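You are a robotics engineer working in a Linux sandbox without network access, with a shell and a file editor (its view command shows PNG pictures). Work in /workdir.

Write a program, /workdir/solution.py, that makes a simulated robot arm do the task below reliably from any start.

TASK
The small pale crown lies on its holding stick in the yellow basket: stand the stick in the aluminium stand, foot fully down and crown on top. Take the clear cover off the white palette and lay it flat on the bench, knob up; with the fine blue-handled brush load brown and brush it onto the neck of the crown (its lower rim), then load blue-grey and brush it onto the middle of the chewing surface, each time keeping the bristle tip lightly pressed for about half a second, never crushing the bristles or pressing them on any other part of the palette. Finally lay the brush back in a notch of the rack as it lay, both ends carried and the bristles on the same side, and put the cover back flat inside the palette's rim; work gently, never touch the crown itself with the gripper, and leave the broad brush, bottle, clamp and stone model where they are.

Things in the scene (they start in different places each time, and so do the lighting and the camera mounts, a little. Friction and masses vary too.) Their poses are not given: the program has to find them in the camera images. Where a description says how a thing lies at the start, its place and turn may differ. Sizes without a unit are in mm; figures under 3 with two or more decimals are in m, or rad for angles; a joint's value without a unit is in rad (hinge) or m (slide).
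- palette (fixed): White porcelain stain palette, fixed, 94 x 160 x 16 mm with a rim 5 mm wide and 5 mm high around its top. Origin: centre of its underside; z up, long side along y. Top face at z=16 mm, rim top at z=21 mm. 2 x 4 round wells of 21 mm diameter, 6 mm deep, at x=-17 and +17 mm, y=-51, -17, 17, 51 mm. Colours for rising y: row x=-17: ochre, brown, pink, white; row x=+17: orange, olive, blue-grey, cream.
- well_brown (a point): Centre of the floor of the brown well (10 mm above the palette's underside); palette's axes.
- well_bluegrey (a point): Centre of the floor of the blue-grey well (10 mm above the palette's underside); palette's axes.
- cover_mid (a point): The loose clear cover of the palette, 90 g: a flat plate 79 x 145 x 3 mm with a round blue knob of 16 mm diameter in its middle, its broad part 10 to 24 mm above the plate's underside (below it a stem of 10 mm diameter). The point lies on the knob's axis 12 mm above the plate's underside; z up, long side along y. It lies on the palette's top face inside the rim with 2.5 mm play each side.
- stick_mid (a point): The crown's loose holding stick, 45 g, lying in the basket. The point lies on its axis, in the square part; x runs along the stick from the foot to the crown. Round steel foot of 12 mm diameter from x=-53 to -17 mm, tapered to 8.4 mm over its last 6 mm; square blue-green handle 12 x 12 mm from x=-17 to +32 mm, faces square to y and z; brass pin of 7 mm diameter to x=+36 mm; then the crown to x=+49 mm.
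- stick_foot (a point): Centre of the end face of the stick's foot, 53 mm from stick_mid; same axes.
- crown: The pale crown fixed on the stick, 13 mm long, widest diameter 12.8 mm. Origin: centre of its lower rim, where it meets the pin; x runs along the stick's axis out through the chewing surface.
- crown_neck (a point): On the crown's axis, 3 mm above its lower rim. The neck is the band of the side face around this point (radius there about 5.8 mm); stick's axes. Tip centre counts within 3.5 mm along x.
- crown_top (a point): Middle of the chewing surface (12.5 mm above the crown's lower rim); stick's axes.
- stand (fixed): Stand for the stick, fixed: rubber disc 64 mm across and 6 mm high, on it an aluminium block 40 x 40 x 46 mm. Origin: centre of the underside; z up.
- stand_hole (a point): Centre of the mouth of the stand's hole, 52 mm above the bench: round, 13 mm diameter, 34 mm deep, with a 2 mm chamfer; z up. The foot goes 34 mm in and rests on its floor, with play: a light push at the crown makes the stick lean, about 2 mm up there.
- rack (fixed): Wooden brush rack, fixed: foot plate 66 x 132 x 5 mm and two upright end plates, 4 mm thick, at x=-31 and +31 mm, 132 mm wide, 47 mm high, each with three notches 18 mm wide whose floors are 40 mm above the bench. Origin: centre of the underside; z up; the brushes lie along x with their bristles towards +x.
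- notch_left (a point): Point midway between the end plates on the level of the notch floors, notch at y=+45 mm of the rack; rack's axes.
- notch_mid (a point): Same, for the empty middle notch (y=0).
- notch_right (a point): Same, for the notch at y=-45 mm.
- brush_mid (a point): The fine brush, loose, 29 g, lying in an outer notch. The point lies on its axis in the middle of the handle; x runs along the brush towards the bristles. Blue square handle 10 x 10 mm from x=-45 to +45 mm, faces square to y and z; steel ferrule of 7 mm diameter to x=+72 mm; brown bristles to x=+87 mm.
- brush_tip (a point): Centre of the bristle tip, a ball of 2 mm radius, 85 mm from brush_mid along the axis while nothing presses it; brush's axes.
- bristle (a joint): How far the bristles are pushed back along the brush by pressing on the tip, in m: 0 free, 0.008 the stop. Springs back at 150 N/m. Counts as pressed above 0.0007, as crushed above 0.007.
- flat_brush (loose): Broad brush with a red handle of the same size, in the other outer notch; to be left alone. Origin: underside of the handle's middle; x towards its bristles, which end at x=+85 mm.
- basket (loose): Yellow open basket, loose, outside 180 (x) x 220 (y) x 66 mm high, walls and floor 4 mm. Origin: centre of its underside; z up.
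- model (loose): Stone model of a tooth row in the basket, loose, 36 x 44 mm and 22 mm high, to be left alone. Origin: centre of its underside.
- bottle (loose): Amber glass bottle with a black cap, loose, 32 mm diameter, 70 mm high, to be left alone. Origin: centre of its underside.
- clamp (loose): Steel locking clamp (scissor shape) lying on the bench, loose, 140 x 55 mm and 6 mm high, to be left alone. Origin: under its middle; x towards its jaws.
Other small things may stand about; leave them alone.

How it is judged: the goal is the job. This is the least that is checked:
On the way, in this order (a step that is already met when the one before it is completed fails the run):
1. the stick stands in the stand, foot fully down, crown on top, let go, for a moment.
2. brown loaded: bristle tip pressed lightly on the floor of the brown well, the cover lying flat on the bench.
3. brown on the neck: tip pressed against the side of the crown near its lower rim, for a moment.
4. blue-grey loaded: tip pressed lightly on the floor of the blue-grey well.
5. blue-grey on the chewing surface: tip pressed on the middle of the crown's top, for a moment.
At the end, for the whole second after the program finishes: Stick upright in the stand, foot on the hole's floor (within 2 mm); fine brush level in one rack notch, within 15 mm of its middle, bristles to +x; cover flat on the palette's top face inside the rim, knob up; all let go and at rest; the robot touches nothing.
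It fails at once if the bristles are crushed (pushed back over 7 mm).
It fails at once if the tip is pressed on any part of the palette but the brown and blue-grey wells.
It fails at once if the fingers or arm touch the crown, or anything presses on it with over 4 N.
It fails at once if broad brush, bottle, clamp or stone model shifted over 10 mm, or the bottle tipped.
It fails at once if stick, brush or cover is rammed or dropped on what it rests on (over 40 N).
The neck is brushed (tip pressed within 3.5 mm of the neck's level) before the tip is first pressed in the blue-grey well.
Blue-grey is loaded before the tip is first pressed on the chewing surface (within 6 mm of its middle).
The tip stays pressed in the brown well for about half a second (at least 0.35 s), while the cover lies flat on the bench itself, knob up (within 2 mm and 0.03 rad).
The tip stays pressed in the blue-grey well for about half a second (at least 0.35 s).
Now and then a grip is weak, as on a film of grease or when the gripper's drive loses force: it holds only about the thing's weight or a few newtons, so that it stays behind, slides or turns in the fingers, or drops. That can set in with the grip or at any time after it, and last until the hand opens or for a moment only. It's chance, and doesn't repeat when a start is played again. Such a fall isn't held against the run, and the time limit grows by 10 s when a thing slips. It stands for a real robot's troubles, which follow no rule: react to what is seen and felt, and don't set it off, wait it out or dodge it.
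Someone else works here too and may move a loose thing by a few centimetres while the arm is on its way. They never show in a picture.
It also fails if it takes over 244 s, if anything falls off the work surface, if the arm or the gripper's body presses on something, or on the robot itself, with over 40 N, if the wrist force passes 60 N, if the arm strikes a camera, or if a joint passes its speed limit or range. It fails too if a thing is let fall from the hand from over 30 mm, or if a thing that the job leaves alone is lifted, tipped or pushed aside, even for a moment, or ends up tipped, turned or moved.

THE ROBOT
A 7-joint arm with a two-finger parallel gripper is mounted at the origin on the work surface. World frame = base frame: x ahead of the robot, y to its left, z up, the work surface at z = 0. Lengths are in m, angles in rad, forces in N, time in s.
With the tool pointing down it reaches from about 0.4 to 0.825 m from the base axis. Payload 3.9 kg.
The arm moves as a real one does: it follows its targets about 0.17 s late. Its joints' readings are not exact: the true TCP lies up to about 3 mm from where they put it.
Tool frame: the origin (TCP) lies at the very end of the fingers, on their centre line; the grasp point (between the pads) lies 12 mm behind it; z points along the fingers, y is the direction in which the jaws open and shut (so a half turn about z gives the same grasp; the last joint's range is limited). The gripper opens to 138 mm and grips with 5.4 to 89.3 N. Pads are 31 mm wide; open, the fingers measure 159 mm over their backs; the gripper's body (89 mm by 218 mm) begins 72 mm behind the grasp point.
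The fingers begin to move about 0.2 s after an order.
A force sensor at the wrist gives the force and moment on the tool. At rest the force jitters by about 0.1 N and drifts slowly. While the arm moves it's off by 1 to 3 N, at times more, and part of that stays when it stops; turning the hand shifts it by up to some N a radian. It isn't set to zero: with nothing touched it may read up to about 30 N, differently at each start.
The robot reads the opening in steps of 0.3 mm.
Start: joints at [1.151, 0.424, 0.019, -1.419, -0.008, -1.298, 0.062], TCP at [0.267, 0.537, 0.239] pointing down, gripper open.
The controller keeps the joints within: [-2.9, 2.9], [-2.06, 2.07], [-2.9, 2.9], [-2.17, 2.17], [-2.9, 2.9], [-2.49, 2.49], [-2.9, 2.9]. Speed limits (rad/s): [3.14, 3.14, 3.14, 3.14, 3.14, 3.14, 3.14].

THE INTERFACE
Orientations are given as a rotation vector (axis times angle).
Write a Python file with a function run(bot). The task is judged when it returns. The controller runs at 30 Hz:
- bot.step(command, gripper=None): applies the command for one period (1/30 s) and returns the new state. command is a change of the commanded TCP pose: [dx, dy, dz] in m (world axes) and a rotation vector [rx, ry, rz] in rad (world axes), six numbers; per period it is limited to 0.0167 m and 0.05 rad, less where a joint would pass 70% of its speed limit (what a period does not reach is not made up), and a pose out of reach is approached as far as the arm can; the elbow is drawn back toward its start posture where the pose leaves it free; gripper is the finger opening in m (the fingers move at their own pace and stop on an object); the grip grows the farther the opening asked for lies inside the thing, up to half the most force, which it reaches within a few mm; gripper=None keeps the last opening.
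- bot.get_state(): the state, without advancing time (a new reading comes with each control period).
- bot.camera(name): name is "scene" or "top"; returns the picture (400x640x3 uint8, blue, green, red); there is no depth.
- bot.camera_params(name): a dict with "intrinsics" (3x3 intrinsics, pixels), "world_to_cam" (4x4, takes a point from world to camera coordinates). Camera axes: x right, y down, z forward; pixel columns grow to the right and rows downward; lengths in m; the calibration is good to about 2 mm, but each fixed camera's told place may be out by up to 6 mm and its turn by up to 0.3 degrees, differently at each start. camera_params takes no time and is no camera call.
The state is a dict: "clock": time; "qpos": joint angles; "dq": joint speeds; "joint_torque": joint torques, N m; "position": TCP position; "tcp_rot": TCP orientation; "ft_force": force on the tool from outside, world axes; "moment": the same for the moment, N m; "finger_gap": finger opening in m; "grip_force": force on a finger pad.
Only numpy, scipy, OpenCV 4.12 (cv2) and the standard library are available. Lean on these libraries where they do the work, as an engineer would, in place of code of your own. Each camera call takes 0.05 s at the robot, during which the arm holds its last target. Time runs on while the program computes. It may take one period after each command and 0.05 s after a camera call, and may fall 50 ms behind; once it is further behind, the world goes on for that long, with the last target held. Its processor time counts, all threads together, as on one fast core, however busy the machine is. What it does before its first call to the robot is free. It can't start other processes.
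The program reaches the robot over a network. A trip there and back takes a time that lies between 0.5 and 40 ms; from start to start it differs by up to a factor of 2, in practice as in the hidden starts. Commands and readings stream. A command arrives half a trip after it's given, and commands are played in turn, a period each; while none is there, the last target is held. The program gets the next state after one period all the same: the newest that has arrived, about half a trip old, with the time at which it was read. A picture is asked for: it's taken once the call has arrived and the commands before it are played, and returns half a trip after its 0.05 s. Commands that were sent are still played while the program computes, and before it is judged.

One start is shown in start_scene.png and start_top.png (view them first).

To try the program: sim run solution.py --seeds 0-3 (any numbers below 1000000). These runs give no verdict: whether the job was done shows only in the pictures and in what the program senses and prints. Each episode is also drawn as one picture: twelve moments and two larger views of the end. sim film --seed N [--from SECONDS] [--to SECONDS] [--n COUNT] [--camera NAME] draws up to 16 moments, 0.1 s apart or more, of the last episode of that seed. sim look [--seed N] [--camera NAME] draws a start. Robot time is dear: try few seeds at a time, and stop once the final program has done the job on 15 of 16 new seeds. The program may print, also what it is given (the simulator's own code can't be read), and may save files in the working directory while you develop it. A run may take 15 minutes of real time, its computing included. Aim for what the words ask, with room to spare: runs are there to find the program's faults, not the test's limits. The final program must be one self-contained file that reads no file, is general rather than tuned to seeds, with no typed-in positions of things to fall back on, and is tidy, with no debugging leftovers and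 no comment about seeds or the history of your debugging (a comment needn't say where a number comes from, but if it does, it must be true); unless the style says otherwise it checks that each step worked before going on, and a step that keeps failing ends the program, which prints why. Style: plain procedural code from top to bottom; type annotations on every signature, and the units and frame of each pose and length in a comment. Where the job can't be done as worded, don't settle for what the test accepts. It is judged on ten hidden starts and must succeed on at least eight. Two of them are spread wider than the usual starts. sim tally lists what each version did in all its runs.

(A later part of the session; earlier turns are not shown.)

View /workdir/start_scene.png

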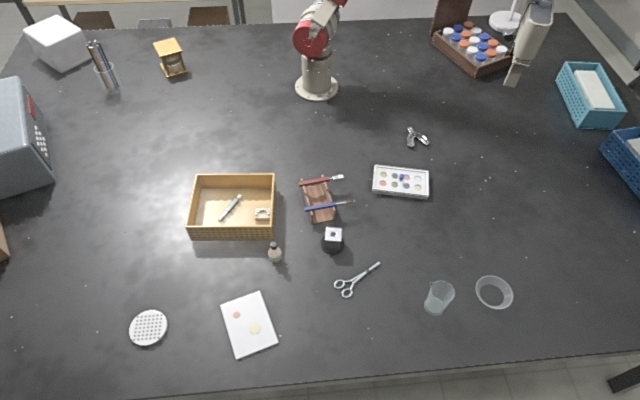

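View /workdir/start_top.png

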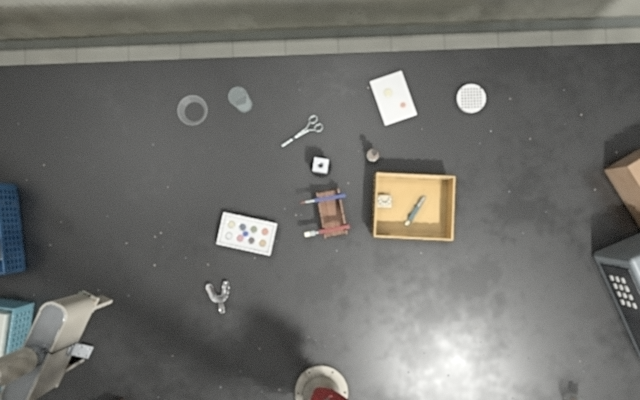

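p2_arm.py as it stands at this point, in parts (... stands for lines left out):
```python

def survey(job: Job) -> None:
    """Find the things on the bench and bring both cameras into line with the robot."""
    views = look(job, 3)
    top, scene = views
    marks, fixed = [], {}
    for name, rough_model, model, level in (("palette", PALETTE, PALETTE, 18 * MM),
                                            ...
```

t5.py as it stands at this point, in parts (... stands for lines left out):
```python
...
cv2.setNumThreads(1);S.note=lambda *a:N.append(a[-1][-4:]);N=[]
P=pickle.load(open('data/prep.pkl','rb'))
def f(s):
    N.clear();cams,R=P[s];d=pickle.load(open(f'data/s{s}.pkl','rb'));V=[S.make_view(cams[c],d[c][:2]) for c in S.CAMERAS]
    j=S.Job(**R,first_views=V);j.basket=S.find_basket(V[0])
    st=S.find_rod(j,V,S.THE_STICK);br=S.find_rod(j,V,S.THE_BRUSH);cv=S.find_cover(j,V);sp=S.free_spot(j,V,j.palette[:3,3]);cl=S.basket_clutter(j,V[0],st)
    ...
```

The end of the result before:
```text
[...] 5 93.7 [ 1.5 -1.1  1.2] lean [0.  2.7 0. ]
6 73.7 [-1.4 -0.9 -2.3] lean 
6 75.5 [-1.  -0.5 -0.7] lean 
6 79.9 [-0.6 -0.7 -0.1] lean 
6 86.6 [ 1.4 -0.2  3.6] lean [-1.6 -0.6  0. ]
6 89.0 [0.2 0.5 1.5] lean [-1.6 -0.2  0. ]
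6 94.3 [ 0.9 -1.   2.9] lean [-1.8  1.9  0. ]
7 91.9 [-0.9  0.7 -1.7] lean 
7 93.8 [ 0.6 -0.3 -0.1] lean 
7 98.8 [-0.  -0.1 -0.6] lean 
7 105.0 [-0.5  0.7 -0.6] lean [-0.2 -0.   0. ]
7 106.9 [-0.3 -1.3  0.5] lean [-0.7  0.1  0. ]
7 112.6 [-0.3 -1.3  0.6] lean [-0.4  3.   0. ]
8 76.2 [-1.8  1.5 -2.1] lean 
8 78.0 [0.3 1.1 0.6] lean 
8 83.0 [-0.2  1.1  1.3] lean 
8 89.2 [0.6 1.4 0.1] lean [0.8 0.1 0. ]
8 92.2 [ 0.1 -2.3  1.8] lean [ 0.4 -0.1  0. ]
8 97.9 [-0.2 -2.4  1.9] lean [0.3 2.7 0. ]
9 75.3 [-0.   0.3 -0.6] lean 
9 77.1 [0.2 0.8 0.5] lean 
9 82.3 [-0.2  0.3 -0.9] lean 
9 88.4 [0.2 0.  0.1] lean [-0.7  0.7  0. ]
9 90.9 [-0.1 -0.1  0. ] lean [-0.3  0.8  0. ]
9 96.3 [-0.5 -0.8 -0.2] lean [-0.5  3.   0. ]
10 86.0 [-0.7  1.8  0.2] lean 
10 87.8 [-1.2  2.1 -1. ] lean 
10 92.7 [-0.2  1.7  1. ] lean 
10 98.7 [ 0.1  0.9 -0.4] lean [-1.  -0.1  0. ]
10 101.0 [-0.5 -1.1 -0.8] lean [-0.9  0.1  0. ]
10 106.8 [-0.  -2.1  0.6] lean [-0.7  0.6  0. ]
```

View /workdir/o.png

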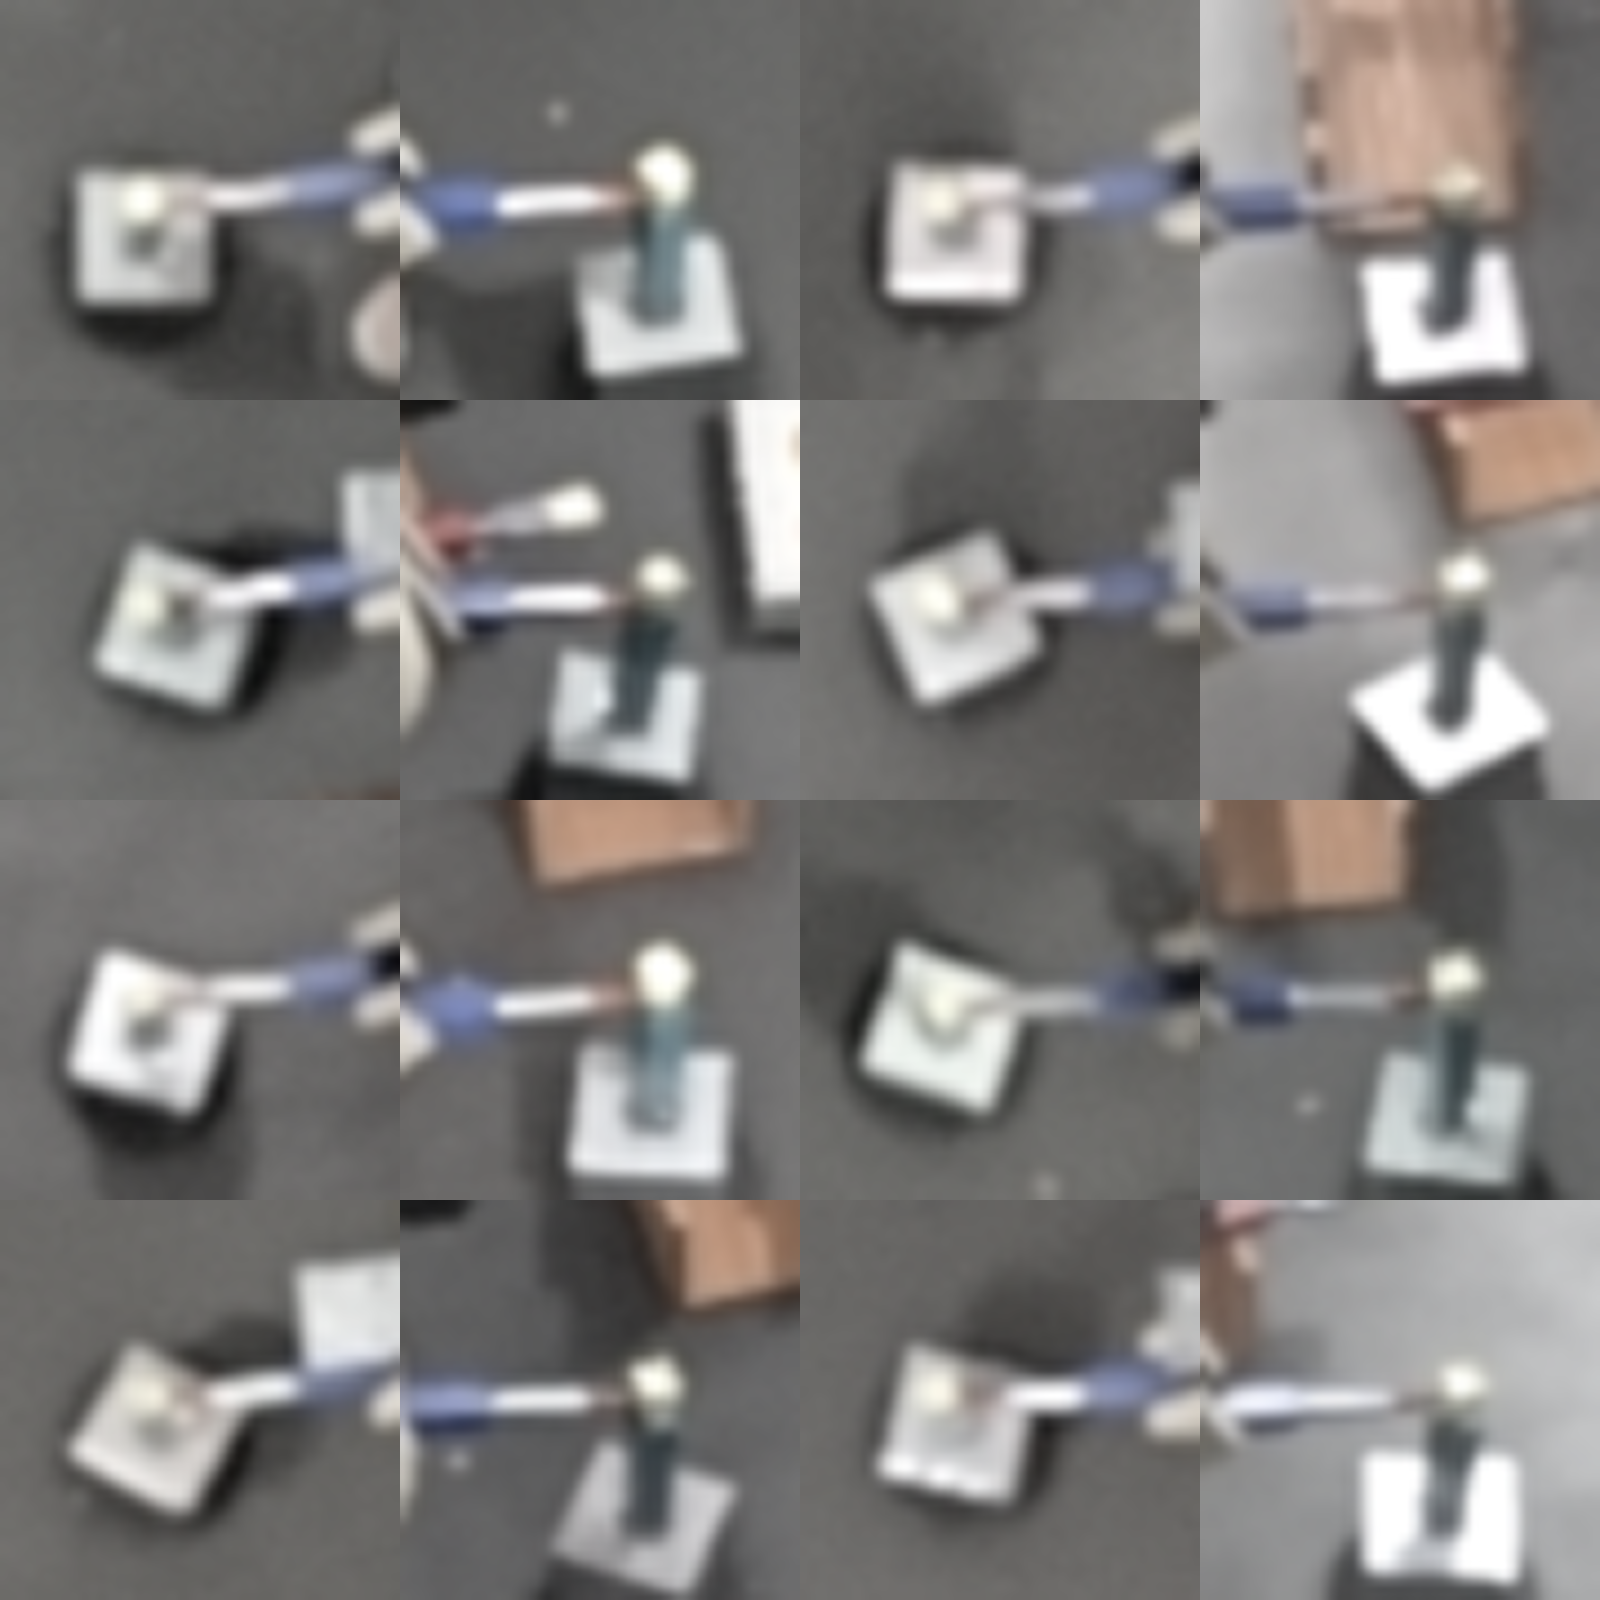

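```bash
cd /workdir; cat > a5.py <<'E'
import pickle,numpy as np,sys,cv2,lib as S
from scipy.spatial.transform import Rotation as Ro
from plot import plot
from dbg import grid
ims=[];ims2=[]
for s in sys.argv[1:]:
    D=pickle.load(open(f'data/r{s}.pkl','rb'));L=D['steps'];g=lambda k:np.array([l[k] for l in L]);t=g('clock');R=Ro.from_rotvec(g('tcp_rot'));P=g('position');F=g('ft_force');M=g('moment')
    plot('_.png',t,[(s,np.c_[g('finger_gap').clip(0,.03)*1e3,g('grip_force')])],W=800,H=130);ims2.append(cv2.imread('_.png'))
    o=s
    for te,e in [x for x in D['events'] if x[1].startswith('dab')][:4]:
        i=np.where((t>te-2.2)&(t<te+1.))[0];k=np.searchsorted(t[i],te)-1;lev=np.array(e.split('[')[1].strip(']').split(),float)*1e-3
        y=R[i[k]].as_matrix()[:,1];m=(M[i]-np.cross(lev,F[i]))@y;m-=np.median(m[:20]);al=P[i[k]]-P[i[0]];al/=np.linalg.norm(al);d=(P[i]-P[i[k]])@al*1e3
        c=[(np.linalg.lstsq(np.c_[np.maximum(d[:k]-d0,0),np.ones(k)],m[:k],rcond=None),d0) for d0 in np.arange(-8,-.5,.1)];b,d0=min(c,key=lambda x:x[0][1][0] if len(x[0][1]) else 9)
        on=t[i][d>d0+.7];o+=f' | depth {-d0:.1f} max {d.max()-d0:.1f} slope {b[0][0]*1e3:.0f} dur {on[-1]-on[0]:.2f}'
        plot('_.png',t[i],[(s,np.c_[m.clip(-.03,.12)*50,d.clip(-6,3)])],W=400,H=150);ims.append(cv2.imread('_.png'))
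    print(o)
grid('p1.png',ims,4);grid('p2.png',ims2,2)
E
python3 a5.py 3 4 5 6 7 8 9 10
```

View /workdir/p1.png

View /workdir/p2.png

```text
3 | depth 2.8 max 2.9 slope 33 dur 1.16 | depth 4.7 max 4.7 slope 8 dur 1.65 | depth 2.6 max 2.7 slope 35 dur 1.12 | depth 3.7 max 3.9 slope 22 dur 1.42
4 | depth 2.4 max 2.4 slope 30 dur 1.08 | depth 4.3 max 4.3 slope 12 dur 1.48 | depth 2.5 max 2.5 slope 32 dur 1.08 | depth 2.9 max 2.9 slope 23 dur 1.22
5 | depth 2.8 max 2.8 slope 26 dur 1.15 | depth 3.8 max 4.6 slope 14 dur 1.65 | depth 2.7 max 2.8 slope 28 dur 1.15 | depth 3.3 max 3.3 slope 28 dur 1.32
6 | depth 2.8 max 2.8 slope 31 dur 1.14 | depth 3.0 max 3.1 slope 12 dur 1.31 | depth 2.7 max 2.7 slope 34 dur 1.14 | depth 3.6 max 3.6 slope 19 dur 1.34
7 | depth 2.5 max 2.5 slope 32 dur 1.08 | depth 4.1 max 4.5 slope 15 dur 1.62 | depth 2.6 max 2.6 slope 30 dur 1.15 | depth 3.3 max 3.3 slope 25 dur 1.28
8 | depth 2.7 max 2.7 slope 32 dur 1.12 | depth 4.0 max 4.0 slope 10 dur 1.36 | depth 2.8 max 2.8 slope 32 dur 1.16 | depth 2.9 max 2.9 slope 25 dur 1.25
9 | depth 3.1 max 3.1 slope 36 dur 1.25 | depth 4.0 max 4.8 slope 16 dur 1.78 | depth 3.0 max 3.1 slope 36 dur 1.22 | depth 3.7 max 3.7 slope 31 dur 1.35
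10 | depth 2.9 max 3.0 slope 38 dur 1.15 | depth 5.2 max 5.2 slope 8 dur 1.55 | depth 2.9 max 2.9 slope 40 dur 1.18 | depth 3.8 max 3.9 slope 22 dur 1.45
```

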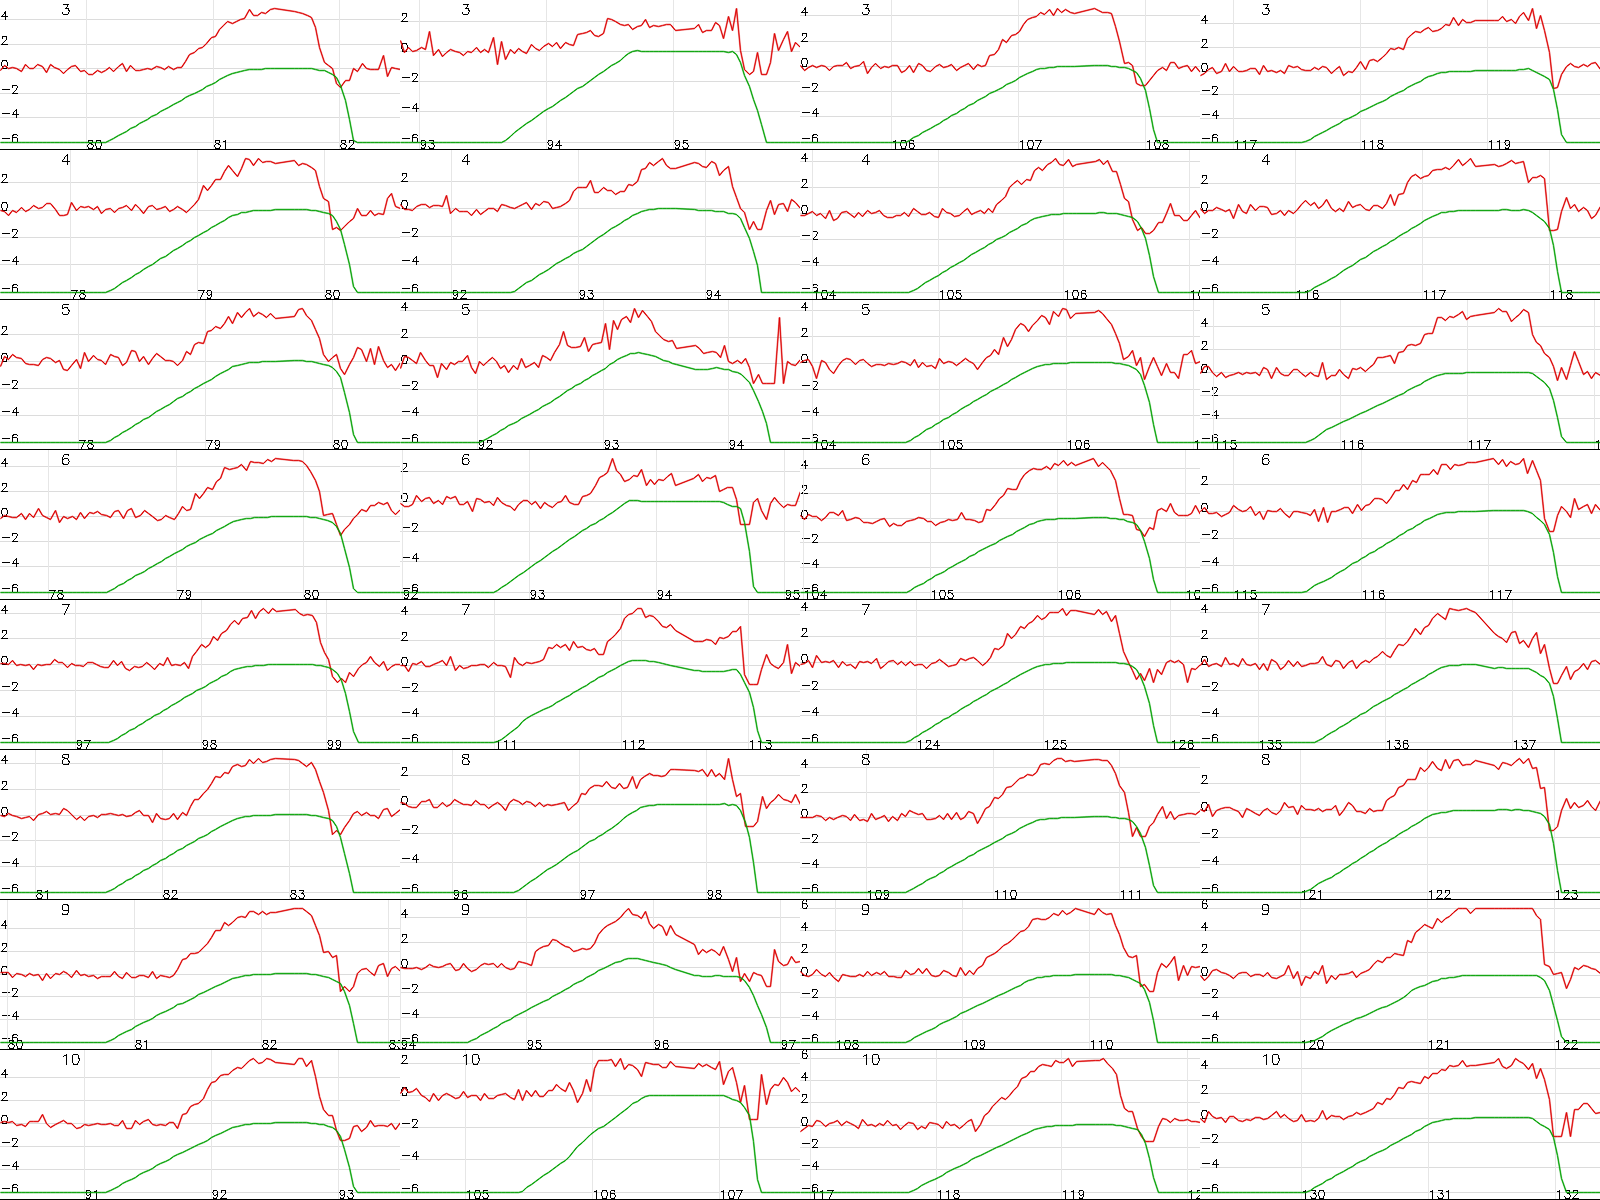

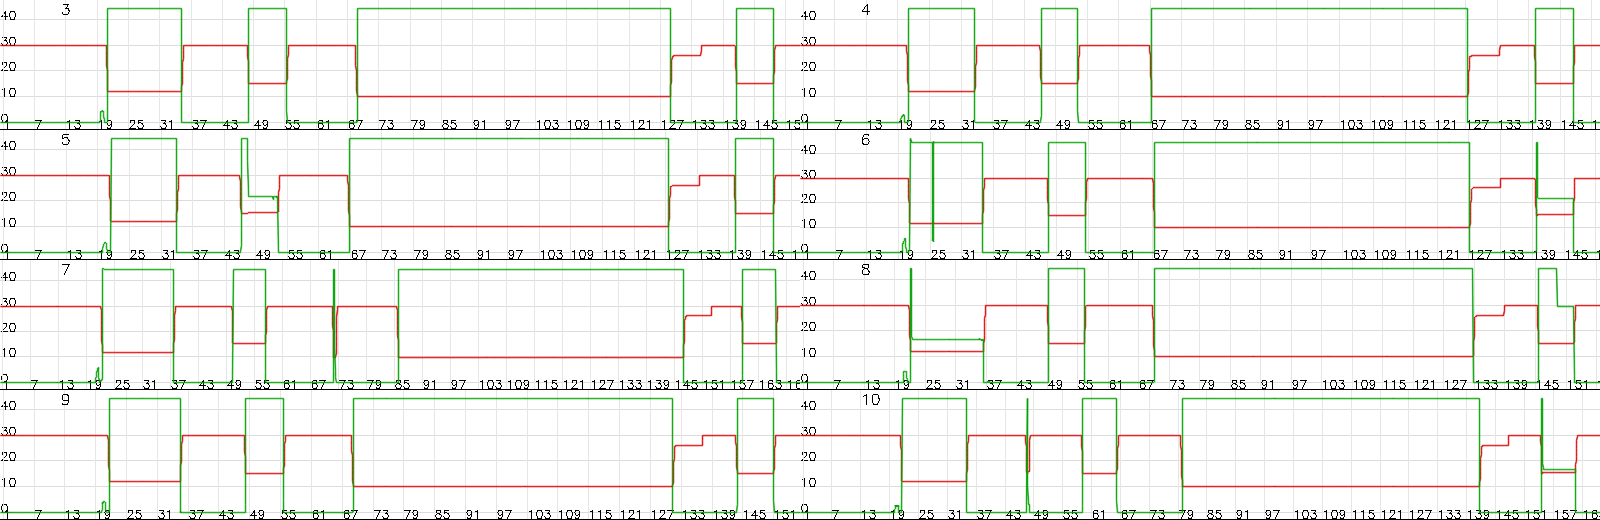

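```bash
cd /workdir; python3 - <<'E'
s=open('p3_task.py').read()
def between(a,b,new):
    global s
    i=s.index(a);k=s.index(b,i);s=s[:i]+new+s[k:]

between('def find_rod(','def on_palette','''def in_basket(job: Job, place: Array) -> bool:
    """Whether a place (m, world) lies within the basket's walls."""
    return bool((np.abs(apply(np.linalg.inv(job.basket), place)[:2]) < (0.09, 0.11)).all())


def find_rod(job: Job, views: list, thing: Thing) -> Array:
    """Pose of the stick or the brush where it lies."""
    top, home = views[0], (NOTCH_FLOOR if thing is THE_BRUSH else BASKET_FLOOR) + thing.width / 2
    at_home = (BENCH, job.rack) if thing is THE_BRUSH else (YELLOW, job.basket)
    rough, score = search(top, thing.model, home, home + 2 * MM, at_home[0], area_around(at_home[1][:3, 3], 0.17))
    if thing.name in job.handled or score < 0.45:
        for ground in (BENCH, YELLOW):
            rough, score = max((rough, score), search(top, thing.model, home, home + 2 * MM, ground, BENCH_AREA),
                               key=lambda found: found[1])
    note('search', thing.name, '%.2f' % score) #DEV
    if score < 0.4:
        raise StepFailed(f"the {thing.name} is not to be seen")
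    rough = refine_level([top], thing.model, rough)
    rough = max((rough, rough @ pose(2 * thing.middle * X, np.pi)), key=lambda frame: overhang(top, thing, frame))
    rod = refine_level([top], thing.model, rough)
    return resting_pose(job, views, thing, rod) if thing.name in job.handled else rod


def resting_pose(job: Job, views: list, thing: Thing, seen: Array) -> Array:
    """Pose of a rod that may have fallen, which the top camera shows as at the level pose seen."""
    pixel = project(views[0], seen[:3, 3])

    def raised(height: float, pitch: float = 0.0) -> Array:
        return pose(on_level(views[0], pixel, height), yaw_of(seen), pitch)

    def score(frame: Array) -> float:
        return contrast(views, lambda eye: placed(thing.model, frame, eye))

    floor = BASKET_FLOOR if in_basket(job, seen[:3, 3]) else 0.0
    level = [raised(bed + thing.width / 2) for bed in (floor, NOTCH_FLOOR)]
    level = [refine_level(views[:1], thing.model, level[0])] + [frame for frame in level[1:] if in_notch(job, frame)]
    rough = max((raised(height, pitch) for height in np.arange(0.006, 0.065, 0.005) for pitch in np.arange(-0.6, 0.61, 0.12)
                 if height > 0.04 * abs(pitch)), key=score)

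    def moved(values: Array) -> Array:
        return pose(rough[:3, 3] + values[:3], yaw_of(rough) + values[3], pitch_of(rough) + values[4])

    free = moved(refine(views, lambda values, eye: placed(thing.model, moved(values), eye),
                        [5 * MM] * 3 + [0.1] * 2, [0.8 * MM] * 3 + [0.015] * 2))
    level = max(level, key=score)
    is_level = (abs(free[2, 3] - level[2, 3]) < 4 * MM and abs(wrap(pitch_of(free))) < 0.07) or score(free) < 1.08 * score(level)
    note('resting', is_level, free[:3, 3] * 1e3, 'pitch %.0f' % np.degrees(wrap(pitch_of(free))), 'scores %.0f %.0f' % (score(level), score(free))) #DEV
    return level if is_level else shifted(free, -1 * MM * Z)


def in_notch(job: Job, rod: Array) -> bool:
    """Whether a rod at a pose lies level in a notch of the rack, either way round."""
    lying = np.linalg.inv(job.rack) @ rod
    return bool(abs(lying[0, 3]) < 0.016 and abs(lying[1, 3]) < 0.052 and abs(wrap(lying[1, 3], 45 * MM)) < 6 * MM
                and abs(lying[2, 3] - NOTCH_FLOOR - 5 * MM) < 2 * MM and abs(lying[2, 0]) < 0.01 and abs(lying[1, 0]) < 0.16)


''')
s=s.replace('''    lean = refine(views, draw, (1.2 * MM, 1.2 * MM, 3 * MM), [0.8 * MM] * 3)
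''','''    lean = refine(views, draw, (1.2 * MM, 1.2 * MM, 3 * MM), [0.8 * MM] * 3)
''')
between("    lean *= (1, 1, 0)","\n\n\ndef overhang","    return (np.clip(lean * (1, 1, 0), -MAX_LEAN, MAX_LEAN) + job.lean) / 2")
s=s.replace('''"""How far (m, world) the crown of the standing stick lies beside the stand's axis."""''','''"""How far (m, world) the crown lies beside the stand's axis: between what is seen and what is expected."""''')
s=s.replace("UPRIGHT = -np.pi / 2  # pitch of the standing stick","UPRIGHT = -np.pi / 2  # pitch of the standing stick\nMAX_LEAN = 3 * MM  # of the crown beside the stand's axis\nROLL = pose(yaw=np.pi, pitch=np.pi)  # half a turn about x, which leaves a rod as it was")

between('def take(job','def let_go','''def take(job: Job, thing: Thing, frame: Array, seen: list, tool: Array, opening: float, feel_floor: bool) -> None:
    """Grip and lift a thing that the views seen show at pose frame, with the TCP at pose tool.

    With feel_floor the fingers first feel for the surface that it lies on. A grip that is
    weak from the start is let go and made again.
    """
    job.opening, job.views = opening, None
    travel(job, shifted(tool, 0.085 * Z), safe_height(job))
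    for rise, speed in ((0.03, BRISK), (8 * MM, 0.04)):
        if has_moved(seen, look_past_hand(job), thing.model, frame):
            raise StepFailed(f"the {thing.name} was moved")
        guarded(job, shifted(tool, rise * Z), speed)
        settle(job, patience=0.0 if speed == BRISK else 0.5)
    job.handled.add(thing.name)
    touched = touch_down(job, (13 if feel_floor else 8) * MM, 1.5, 0.01)
    if touched:
        lift_off(job, 1 * MM)
    for _ in range(3):
        set_fingers(job, thing.width - 6 * MM, 0.06)
        between_pads = abs(job.state["finger_gap"] - thing.width) < 2 * MM
        if between_pads and job.state["grip_force"] > FIRM_GRIP:
            break
        note('regrip', job.state['finger_gap'], job.state['grip_force']) #DEV
        set_fingers(job, opening, 0.1)
        if not between_pads:
            raise StepFailed(f"the fingers missed the {thing.name}")
    else:
        raise StepFailed(f"the grip on the {thing.name} stays weak")
    reached = (job.state["position"] - tool[:3, 3]) * (1, 1, 0 if feel_floor and touched else 1)
    job.held, job.grip = thing, np.linalg.inv(shifted(tool, reached)) @ frame
    job.grip[1, 3] = 0.0
    forget(job, thing.model, frame)
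    lift(job, opening)


def forget(job: Job, model: Model, frame: Array) -> None:
    """Paint a thing that lay at pose frame out of the remembered backdrops."""
    for name, backdrop in zip(CAMERAS, job.backdrops):
        view = View(**vars(job.cameras[name]), picture=backdrop)
        faces = placed(model, frame, view.eye)
        window = window_around(view, faces, 8)
        clear = cv2.erode(coverage(view, faces, window)[..., 0].copy(), np.ones((3, 3))) > 0.95
        backdrop[window] = np.where(clear[..., None], backdrop[window], filled_in(backdrop[window], clear, 2))


def lift(job: Job, opening: float) -> None:
    """Lift the thing just gripped; if the grip weakens or a rod turns, put it back and open to opening (m)."""
    start, thing, grip = job.target, job.held, job.grip
    weak = move(job, shifted(start, 0.02 * Z), 0.04, lambda: job.state["grip_force"] < WEAK_GRIP)
    if not weak and thing is not THE_COVER:
        wait(job, 0.3)
        if inspect_rod(job, look_at_hand(job))[0]:
            weak = abs(wrap(pitch_of(np.linalg.inv(grip) @ job.grip))) > 0.12 and thing.name not in job.put_back
            job.grip = grip
    if weak:
        job.put_back.add(thing.name)
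        touch_down(job, job.target[2, 3] - start[2, 3], 3.0, 0.02)
        let_go(job, opening, 0.04 * Z)
        raise StepFailed(f"the {thing.name} did not come along firmly")
    move(job, shifted(job.target, 0.012 * Z), BRISK)


''')
s=s.replace('''# ---------------------------------------------------------------- taking and leaving
''','''# ---------------------------------------------------------------- taking and leaving

FIRM_GRIP, WEAK_GRIP = 30.0, 10.0  # N on a pad; a sound grip gives about 45

''')
between('def line_up(','# ---------------------------------------------------------------- the stick','''def line_up(job: Job, plan: Callable) -> tuple:
    """Bring the held rod near its goal and check it there; returns the goal's TCP pose and the views.

    plan() gives, for the present grip, the TCP pose of the goal and a standoff from it (m, world).
    The cameras correct it sideways only: lit from above, things look higher than they are.
    """
    for _ in range(3):
        tool, standoff = plan()
        travel(job, shifted(tool, standoff), safe_height(job))
        settle(job, patience=0.3)
        views = look_at_hand(job)
        slipped, error = inspect_rod(job, views)
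        if not slipped:
            return shifted(tool, -error * (1, 1, 0)), views
        job.grip_is_exact = False
    raise StepFailed(f"the {job.held.name} keeps turning in the fingers")


def take_rod(job: Job, thing: Thing, rod: Array, views: list, tilts: dict, places: dict) -> None:
    """Take a rod that the views show at a pose; tilts and places as for rod_grasps."""
    level = abs(rod[2, 0]) < 0.001
    on_floor = level and rod[2, 3] < BASKET_FLOOR + thing.width
    depth = thing.width / 2 - MM if on_floor else min(12 * MM, rod[2, 3] - 2 * MM)
    tool, opening = best_option(job, rod_grasps(rod, tilts, places, depth), f"take the {thing.name}")
    take(job, thing, rod, views, tool, opening, on_floor)
    job.grip_is_exact = level


def set_down(job: Job) -> None:
    """Lay a rod that sits badly in the fingers on bare bench, as level as the hand allows, and let go."""
    thing = job.held
    spot = free_spot(job, [View(**vars(job.cameras[name]), picture=backdrop)
                           for name, backdrop in zip(CAMERAS, job.backdrops)], job.palette[:3, 3])

    def plan() -> tuple:
        options = []
        for slope in np.radians((0, 8, -8, 16, -16)):
            height = thing.width / 2 + max(end * np.sin(slope) for end in thing.ends)
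            options += [(5 * abs(slope), holding(job, pose(spot[:3, 3] + height * Z, yaw_of(spot) + turn, slope) @ roll), 0.03)
                        for turn in (np.pi / 2, -np.pi / 2) for roll in (np.eye(4), ROLL)]
        return best_option(job, options, f"set the {thing.name} down")[0], 0.04 * Z

    lying = line_up(job, plan)[0]
    guarded(job, shifted(lying, 0.018 * Z), 0.04)
    touch_down(job, 0.017, 1.5)
    let_go(job, 0.03, 0.04 * Z)


''')
s=s.replace('''    options = rod_grasps(stick, {-15: 0, -11: 0.3, -7: 0.8, 0: 1.6}, {3: 0, 6: 0.3}, 5 * MM)
    take(job, THE_STICK, stick, views, *best_option(job, options, "take the stick"), True)
''','''    take_rod(job, THE_STICK, stick, views, {-15: 0, -11: 0.3, -7: 0.8, 0: 1.6, 10: 2.5}, {3: 0, 6: 0.3})
''')
s=s.replace('''        options = [(abs(yaw - 290) / 50, holding(job, standing_stick(job, np.radians(yaw))), 0.04)
                   for yaw in range(110, 470, 10)]
''','''        tools = [holding(job, standing_stick(job, np.radians(yaw))) for yaw in range(0, 360, 10)]
        options = [(abs(wrap(np.arctan2(tool[1, 2], tool[0, 2]) - np.radians(290))), tool, 0.04)
                   for tool in tools if -0.75 < tool[2, 2] < 0.1]
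''')
s=s.replace('''    seated = line_up(job, plan)[0]
''','''    try:
        seated = line_up(job, plan)[0]
    except StepFailed:
        if job.held:
            set_down(job)
        raise
''')
s=s.replace('middle=7.5 * MM, long_end=(-50 * MM, -40 * MM))','ends=(-53 * MM, 49 * MM),\n                  middle=7.5 * MM, long_end=(-50 * MM, -40 * MM))').replace('middle=0.0, long_end=(54 * MM, 80 * MM))','ends=(-45 * MM, 87 * MM),\n                  middle=0.0, long_end=(54 * MM, 80 * MM))').replace("x: the middle of its handle","x: its ends, the middle of its handle")
between('def put_cover_on','# ---------------------------------------------------------------- the brush','''def put_cover_on(job: Job) -> None:
    """Put the cover back on the palette, by way of the bench, where its turn can be seen."""
    if not job.held:
        take_cover_off(job)
        views = clear_views(job)
        take_cover(job, shifted(find_cover(job, views), job.bench_level * Z), views)
    seat_cover(job)
    if not cover_is_on(job, find_cover(job, clear_views(job))):
        raise StepFailed("the cover does not lie inside the rim")


''')
between('def take_brush','def drift_lever','''def take_brush(job: Job) -> None:
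    """Take the fine brush by its handle, the fingers slanting towards the bristles."""
    views = clear_views(job)
    take_rod(job, THE_BRUSH, find_rod(job, views, THE_BRUSH), views,
             {40: 0, 46: 0.1, 33: 0.2, 52: 0.4, 25: 0.6, 15: 1.2, 5: 1.8, -15: 2.5},
             {15: 0, 9: 0.2, 3: 0.5, -3: 0.9, -15: 1.5, 35: 1.5, -30: 2.0})


def hold_brush(job: Job) -> None:
    """Have the brush in the fingers as taken from a level rest, the only grip known well enough to paint with."""
    if not job.held:
        take_brush(job)
    if not job.grip_is_exact:
        rack_brush(job)
        take_brush(job)


''')
between('def press(','def load(','''def press(job: Job, touching: Array, along: Array, slack: float, trigger: float) -> bool:
    """Advance the brush in the direction along (world) until its bristles give, hold, and draw back.

    At the TCP pose touching the tip should just touch, or at most slack (m) later. The bristles'
    force is lost in the sensor's drift, but their moment at the wrist is not; the brush stops
    when that shows them pushed back by trigger (m). True if they were felt throughout the hold.
    """
    def advance(depth: float, speed: float, stop: Optional[Callable] = None) -> bool:
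        return move(job, shifted(touching, depth * along), speed, stop)

    def give(count: int = 5) -> float:
        lever = touching[:3, :3] @ job.drift_lever
        per_metre = np.cross(WRIST_TO_GRASP * touching[:3, 2] - lever, -BRISTLE_SPRING * (touching @ job.grip)[:3, 0])
        change = np.array(job.wrenches[-count:]) - base
        return float(np.median((change[:, 3:] - np.cross(lever, change[:, :3])) @ per_metre) / (per_metre @ per_metre))

    base, start = felt(job, 10), len(job.wrenches) + 15
    early = advance(-0.02, SLOW) or advance(-0.007, PRESS_SPEED, lambda: give(7) > 4 * MM)
    pressed = False
    if not early:
        learn_drift(job, start)
        base = np.mean(job.wrenches[-24:], 0)
        met = advance(slack + 3 * MM, PRESS_SPEED, lambda: give() > trigger)
        if met:
            reached, commanded = (np.array([job.state["position"], job.target[:3, 3]]) - touching[:3, 3]) @ along
            advance(np.clip(commanded, reached + 0.8 * MM, reached + 1.6 * MM), SLOW)
        wait(job, 0.27)
        pressed = give(8) > 1.2 * MM
        note('dab', met, 'now %.1f' % ((job.state['position'] - touching[:3, 3]) @ along * 1e3), 'give %.1f' % (give(8) * 1e3), 'lever', touching[:3, :3] @ job.drift_lever * 1e3) #DEV
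    else: note('EARLY') #DEV
    advance(-0.03, 0.04)
    return pressed


def dab(job: Job, spot: Callable, dips: dict, sweep: float, slack: float, trigger: float, on_crown: bool) -> Array:
    """Press the bristle tip lightly on a spot for about half a second; returns the direction it went in (world).

    spot(heading) is where the tip's centre is (m, world) when it just touches, for a brush
    pointing that way (rad). dips (degrees below level) map to their penalties. The brush
    advances sweep (rad) flatter than it points, so the tip strokes the surface and friction
    adds to the moment at the wrist. slack and trigger (m) are as for press.
    """
    def direction(tool: Array) -> Array:
        return (tool @ job.grip @ pose(pitch=-sweep * np.sign((tool @ job.grip)[2, 2]))) [:3, 0]

    def plan() -> tuple:
        if not job.grip_is_exact:
            raise StepFailed("the brush has shifted in the fingers")
        options = [(penalty + abs(heading - 95) / 60,
                    holding(job, pose(spot(np.radians(heading)), *np.radians((heading, dip))) @ pose(-BRUSH_TIP * X)),
                    THE_BRUSH.width)
                   for dip, penalty in dips.items() for heading in range(-85, 275, 15)]
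        tool = best_option(job, options, "reach the spot")[0]
        return tool, -0.04 * direction(tool) + 0.01 * tool[:3, 1]

    hold_brush(job)
    aimed = plan()[0]
    touching, views = line_up(job, plan)
    along = direction(touching)
    forward = along * (1, 1, 0) / np.linalg.norm(along[:2])
    lean = find_lean(job, views) if on_crown else np.zeros(3)
    lean -= along * (lean @ along)
    move(job, shifted(touching, lean - 0.026 * along), 0.025)
    settle(job)
    # The joints' play is taken up only now that the arm moves the final way, so look once more.
    slipped, error = inspect_rod(job, look_at_hand(job))
    if slipped:
        job.grip_is_exact = False
        raise StepFailed("the brush has shifted in the fingers")
    touching = shifted(touching, lean + forward * (((aimed - touching)[:3, 3] - error) @ forward))
    wait(job, 0.3)
    if not press(job, touching, along, slack, trigger):
        raise StepFailed("the bristles were not felt where they should be")
    return along


''')
s=s.replace("pose(pitch=-sweep * np.sign((tool @ job.grip)[2, 2]))) [:3, 0]","pose(pitch=-sweep))[:3, 0]")
between('def drift_lever','def press(','''def learn_drift(job: Job, start: int) -> None:
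    """Refit the lever through which the force sensor's drift shows in its moment.

    The readings from index start on, taken while creeping through free air, add to those of earlier calls.
    """
    readings = uniform_filter1d(np.array(job.wrenches[start:]), 5, axis=0)
    job.drifts.append((readings - readings.mean(0)).reshape(-1, 2, 3) @ job.target[:3, :3])
    forces, moments = np.moveaxis(np.vstack(job.drifts), 1, 0)
    job.drift_lever = least_squares(lambda lever: (moments - np.cross(lever, forces)).ravel(), np.zeros(3),
                                    loss="soft_l1", f_scale=0.005).x


''')
between('def load(','def brush_is_racked','''def dab_from_above(job: Job, surface: Array, sweep: float, on_crown: bool) -> None:
    """Press the tip down on a point (m, world) of a level surface; sweep as for dab."""
    dab(job, lambda heading: surface + (TIP_RADIUS + TIP_SAG) * Z, {84: 0, 75: 0.4, 65: 1.0},
        sweep, 3 * MM, 2.2 * MM, on_crown)


def load_brown(job: Job) -> None:
    """Press the tip on the floor of the brown well."""
    dab_from_above(job, apply(job.palette, WELL_BROWN), 0.15, False)


def stain_neck(job: Job) -> None:
    """Press the tip on the side of the crown, at its neck; the stick first leans away, and stays so."""
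    def spot(heading: float) -> Array:
        centre = apply(standing_stick(job), CROWN_NECK * X) + NECK_SAG * Z
        return centre - (NECK_RADIUS + TIP_RADIUS) * pose(yaw=heading)[:3, 0]

    along = dab(job, spot, {14: 0, 25: 1.0}, 0.3, 4.5 * MM, 2.8 * MM, True)
    job.lean = MAX_LEAN * along * (1, 1, 0)


def load_bluegrey(job: Job) -> None:
    """Press the tip on the floor of the blue-grey well."""
    dab_from_above(job, apply(job.palette, WELL_BLUEGREY), 0.15, False)


def stain_top(job: Job) -> None:
    """Press the tip on the middle of the chewing surface."""
    dab_from_above(job, apply(standing_stick(job), CROWN_TOP * X), 0.1, True)


''')
between('def brush_is_racked','def rack_brush','''def brush_is_racked(job: Job) -> bool:
    """Whether the brush lies in a notch, near its middle, with the bristles towards the rack's +x."""
    brush = find_rod(job, clear_views(job), THE_BRUSH)
    lying = np.linalg.inv(job.rack) @ brush
    return in_notch(job, brush) and abs(lying[0, 3]) < 12 * MM and lying[0, 0] > 0


''')
s=s.replace("brush_is_racked(job, find_rod(job, clear_views(job), THE_BRUSH))","brush_is_racked(job)")
between("    def plan() -> tuple:\n        options = [(penalty + abs(x) / 10","    move(job, shifted(lying, 0.016",'''    def plan() -> tuple:
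        options = [(penalty + abs(x) / 10, holding(job, job.rack @ pose((x * MM, y, NOTCH_FLOOR + 5 * MM)) @ roll), 0.026)
                   for y, penalty in ((job.notch, 0.0), (0.0, 0.5)) for x in (0, -4, 4, -8, 8) for roll in (np.eye(4), ROLL)]
        return best_option(job, options, "lay the brush in the rack")[0], 0.045 * Z + 0.01 * X

    lying = line_up_or_set_down(job, plan)
''')
s=s.replace('''    try:
        seated = line_up(job, plan)[0]
    except StepFailed:
        if job.held:
            set_down(job)
        raise
''','''    seated = line_up_or_set_down(job, plan)
''')
s=s.replace('''# ---------------------------------------------------------------- the stick
''','''def line_up_or_set_down(job: Job, plan: Callable) -> Array:
    """The goal's TCP pose as from line_up; if the grip will not do for it, set the rod down and fail."""
    try:
        return line_up(job, plan)[0]
    except StepFailed:
        if job.held:
            set_down(job)
        raise


# ---------------------------------------------------------------- the stick
''')
s=s.replace("    lowest = min(apply(tool, corners_of(low, high))[:, 2].min() for low, high in HAND_BOXES)","    lowest = min(apply(tool, corners_of(low, high))[:, 2].min() for low, high in HAND_BOXES)")
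s=s.replace("EARLY = 3 * MM\n","TIP_SAG, NECK_SAG = 3.5 * MM, 0.8 * MM  # the tip hangs about this much lower than read: brush steep, brush flat\nNECK_RADIUS = 5.8 * MM\n")
s=s.replace("STEEP = {84: 0, 75: 0.4, 65: 1.0}  # degrees below level, and the penalty of each\n","")
s=s.replace("               target=chain","               drift_lever=np.zeros(3),  # m, tool axes; see learn_drift\n               target=chain")
s=s.replace("               views=None,","               grip_is_exact=False,  # it was taken from a level rest and has not shifted since\n               handled=set(),  # names of things that have been gripped, and so may have fallen anywhere\n               put_back=set(),  # names of things put back once because they turned on lifting\n               views=None,")
s=s.replace("               stick_is_up=False,","               lean=np.zeros(3),  # m, world: where the crown is expected beside the stand's axis\n               stick_is_up=False,")
s=s.replace("def persist(job: Job, action: Callable, tries: int = 4)","def persist(job: Job, action: Callable, tries: int = 5)")
s=s.replace('''    survey(job)
''','''    if job.wrenches:
        travel(job, chain(START_JOINTS)[2], safe_height(job))
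    survey(job)
''')
open('p3_task.py','w').write(s)
s=open('p2_arm.py').read()
s=s.replace("    views = look(job, 3)\n","    job.cameras = {name: make_camera(name, job.told[name], np.zeros(6)) for name in CAMERAS}\n    views = look(job, 3)\n")
open('p2_arm.py','w').write(s)
s=open('p3_task.py').read()
s=s.replace("               cameras={name: make_camera(name, told[name], np.zeros(6)) for name in CAMERAS},\n","").replace('''    told = {name: bot.camera_params(name) for name in CAMERAS}
    return Job(bot=bot, told=told,''','''    return Job(bot=bot,
               told={name: bot.camera_params(name) for name in CAMERAS},''').replace("survey() adds the poses","survey() adds the cameras and the poses")
open('p3_task.py','w').write(s)
E
cat p1_vision.py p2_arm.py p3_task.py > lib.py; python3 -c "import lib"
sed -i 's/range(4)\]/range(2)]/' cap.py; sim run cap.py --seeds 24-119 > cap.log; python3 - <<'E'
import re,os
for s,n in re.findall(r'seed (\d+):.*?(/workdir/data/cap_\d+.pkl)',open('/workdir/cap.log').read(),re.S): os.rename(n,f'/workdir/data/s{s}.pkl')
E
cat > t10.py <<'E'
import pickle,numpy as np,cv2,lib as S,sys
from dbg import *
from multiprocessing import Pool
cv2.setNumThreads(1);np.set_printoptions(precision=1,suppress=True,linewidth=200);N=[];S.note=lambda *a:N.append(' '.join(map(str,a)))
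class Bot:
    def __init__(s,d): s.d=d
    def camera(s,n): return s.d[n][0]
    def camera_params(s,n): return s.d[n+'_p']
    def get_state(s): return s.d['state']
    def step(s,*a): return s.d['state']
S.SIGHTING_SPOTS=();adj=S.adjust_cameras;ff=S.search
def adj2(t,m):
    r=adj(t,[(p,(.0005,.0005,.0002),x) for p,_,x in m]);N.append('mis %.2f'%r[1]);return r
def ff2(*a,**k):
    r=ff(*a,**k);N.append('%.2f'%r[1]);return r
S.adjust_cameras=adj2;S.search=ff2
def f(s):
    N.clear();d=pickle.load(open(f'data/s{s}.pkl','rb'));j=S.start_job(Bot(d));im=d['top'][0].copy();bad=''
    try:
        S.take_stock(j);V=j.views;st=S.find_rod(j,V,S.THE_STICK);br=S.find_rod(j,V,S.THE_BRUSH);cv=S.find_cover(j,V);sp=S.free_spot(j,V,j.palette[:3,3]);j.clutter=S.basket_clutter(j,V[0],st)
        kn=S.apply(np.linalg.inv(j.palette),cv[:3,3])[:2]*1e3;b=np.linalg.inv(j.rack)@br;sb=S.apply(np.linalg.inv(j.basket),st[:3,3])[:2]*1e3
        if abs(S.yaw_of(j.palette))>.4: bad+=' PAL'
        if abs(kn).max()>4: bad+=' KNOB'
        if abs(S.yaw_of(j.rack)-1.57)>.4 or abs(b[0,3])>.007 or abs(abs(b[1,3])-.045)>.0025 or abs(S.yaw_of(b))>.04: bad+=' RACK'
        if st[0,0]>0 or abs(sb).max()>50: bad+=' STICK'
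        if not(.58<j.stand[0,3]<.75) or not(.6<j.bottle[0,3]<.77 and -.22<j.bottle[1,3]<-.07): bad+=' STAND/BOTTLE'
        if 'mis' in N[5] and float(N[5][4:])>.2: bad+=' MIS'
        sc=[float(x) for x in N if x[:2]=='0.']
        S.take=lambda j,t,fr,v,tool,*a:setattr(j,'grip',np.linalg.inv(tool)@fr)
        S.clear_views=lambda j:V
        S.take_stick(j)
        def lu(j,plan): plan();raise KeyError
        S.line_up_or_set_down=lu;S.line_up=lu;j.held=S.THE_STICK
        try:S.insert_stick(j)
        except KeyError:pass
        j.stick_is_up=True;S.take_cover(j,cv,V);S.take_brush(j);j.held=S.THE_BRUSH
        for a in(S.load_brown,S.stain_neck,S.stain_top,S.rack_brush):
            try:a(j)
            except KeyError:pass
        cost=[x for x in dict.fromkeys(N) if 'cost' in x and float(x.split('cost ')[1][:3])>1]
        return s,bad,sc,f'{s}{bad} kn{kn} b{b[:2,3]*1e3} {np.degrees(S.yaw_of(b)):.1f} {sc} {cost}' if bad or cost else ''
    except S.StepFailed as e: return s,'FAIL',None,f'{s} FAIL {e} {N}'
r=Pool(4).map(f,range(int(sys.argv[1]),int(sys.argv[2])));print('\n'.join(x[3] for x in r if x[3]));print(np.min([x[2] for x in r if x[2] and len(x[2])==8],0)*100)
E
OMP_NUM_THREADS=1 python3 t10.py 0 120
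```

```text
9 kn[0.4 0.9] b[ -1.1 -43.2] 1.3 [0.92, 0.87, 0.92, 0.69, 0.69, 0.63, 0.85, 0.63] ['take the brush cost 1.4 yaw 98 tilt 15 open 36 clear 19 margin 0.42']
17 RACK kn[ 1.2 -1.4] b[ 2.3 42.1] -1.4 [0.88, 0.89, 0.94, 0.66, 0.69, 0.71, 0.81, 0.71] []
29 kn[-0.7 -1.8] b[  4.3 -43.7] -0.4 [0.93, 0.87, 0.93, 0.73, 0.73, 0.62, 0.87, 0.62] ['take the brush cost 3.4 yaw 82 tilt -15 open 36 clear 14 margin 0.37']
30 kn[1.5 2.5] b[ -3.6 -44.8] 0.1 [0.86, 0.85, 0.95, 0.75, 0.74, 0.57, 0.83, 0.57] ['take the brush cost 1.4 yaw 96 tilt 15 open 36 clear 18 margin 0.37']
33 kn[ 0.1 -0.2] b[ -0.2 -45.5] -0.1 [0.93, 0.86, 0.92, 0.76, 0.71, 0.61, 0.86, 0.61] ['take the brush cost 1.8 yaw 96 tilt 52 open 36 clear 8 margin 0.65']
36 kn[-0.2  0.4] b[  4.1 -44.6] -0.7 [0.86, 0.79, 0.92, 0.76, 0.76, 0.61, 0.79, 0.61] ['take the brush cost 1.1 yaw 84 tilt 52 open 36 clear 11 margin 0.47']
37 kn[-1.   0.8] b[  0.5 -44.4] 0.2 [0.9, 0.9, 0.93, 0.72, 0.69, 0.64, 0.86, 0.64] ['take the brush cost 2.9 yaw 83 tilt 5 open 36 clear 8 margin 0.31']
39 kn[0.9 1.8] b[  1.4 -43.2] -2.1 [0.92, 0.86, 0.9, 0.74, 0.65, 0.64, 0.86, 0.64] ['take the brush cost 2.6 yaw 88 tilt 5 open 36 clear 9 margin 0.39']
41 RACK kn[1.1 0.3] b[ -1.4 -45.1] -2.4 [0.93, 0.84, 0.89, 0.78, 0.65, 0.6, 0.83, 0.6] []
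45 kn[-0.1  0.6] b[ -0.5 -45.8] -0.9 [0.93, 0.62, 0.94, 0.76, 0.73, 0.63, 0.81, 0.63] ['take the brush cost 2.5 yaw 88 tilt 52 open 36 clear 6 margin 0.46']
68 FAIL there is no room to take the stick ['0.88', '0.87', '0.93', '0.73', '0.70', 'mis 0.02', '0.63', 'search brush 0.63', '0.78', 'search stick 0.78', '0.63', 'search brush 0.63', 'knob strength 26', '0.78', 'search stick 0.78']
70 FAIL there is no room to stand the stick ['0.92', '0.89', '0.93', '0.67', '0.73', 'mis 0.08', '0.68', 'search brush 0.68', '0.63', 'search stick 0.63', '0.68', 'search brush 0.68', 'knob strength 24', '0.63', 'search stick 0.63', 'take the stick cost 2.5 yaw 180 tilt 10 open 36 clear 14 margin 0.64']
72 kn[ 2.2 -2. ] b[  5.6 -43.7] -1.0 [0.9, 0.86, 0.91, 0.71, 0.67, 0.61, 0.8, 0.61] ['take the brush cost 3.4 yaw 91 tilt -15 open 36 clear 21 margin 0.48']
74 RACK kn[ 0.9 -0.3] b[-2.1 47.5] -0.5 [0.9, 0.84, 0.89, 0.66, 0.67, 0.69, 0.83, 0.69] []
75 STAND/BOTTLE kn[2.2 1.5] b[  2.8 -43.7] -1.1 [0.92, 0.82, 0.89, 0.8, 0.59, 0.54, 0.86, 0.54] []
91 RACK kn[ 0.7 -1.1] b[ 4.  42.4] -0.7 [0.77, 0.83, 0.92, 0.69, 0.7, 0.62, 0.83, 0.62] []
98 FAIL there is no room to take the stick ['0.92', '0.89', '0.93', '0.70', '0.75', 'mis 0.04', '0.64', 'search brush 0.64', '0.70', 'search stick 0.70', '0.64', 'search brush 0.64', 'knob strength 18', '0.70', 'search stick 0.70']
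102 kn[1.8 0.7] b[  1.3 -44. ] 0.3 [0.91, 0.83, 0.9, 0.75, 0.54, 0.55, 0.8, 0.55] ['take the brush cost 1.9 yaw 102 tilt 15 open 36 clear 9 margin 0.63']
110 RACK kn[-0.4  3. ] b[ -1.6 -43.6] -2.4 [0.9, 0.83, 0.92, 0.69, 0.6, 0.71, 0.79, 0.71] []
118 kn[-1.3 -2.5] b[  4.5 -44.2] -0.0 [0.88, 0.81, 0.94, 0.71, 0.72, 0.7, 0.84, 0.7] ['take the brush cost 3.4 yaw 92 tilt -15 open 36 clear 25 margin 0.31']
[77. 62. 84. 66. 54. 49. 70. 49.]
```

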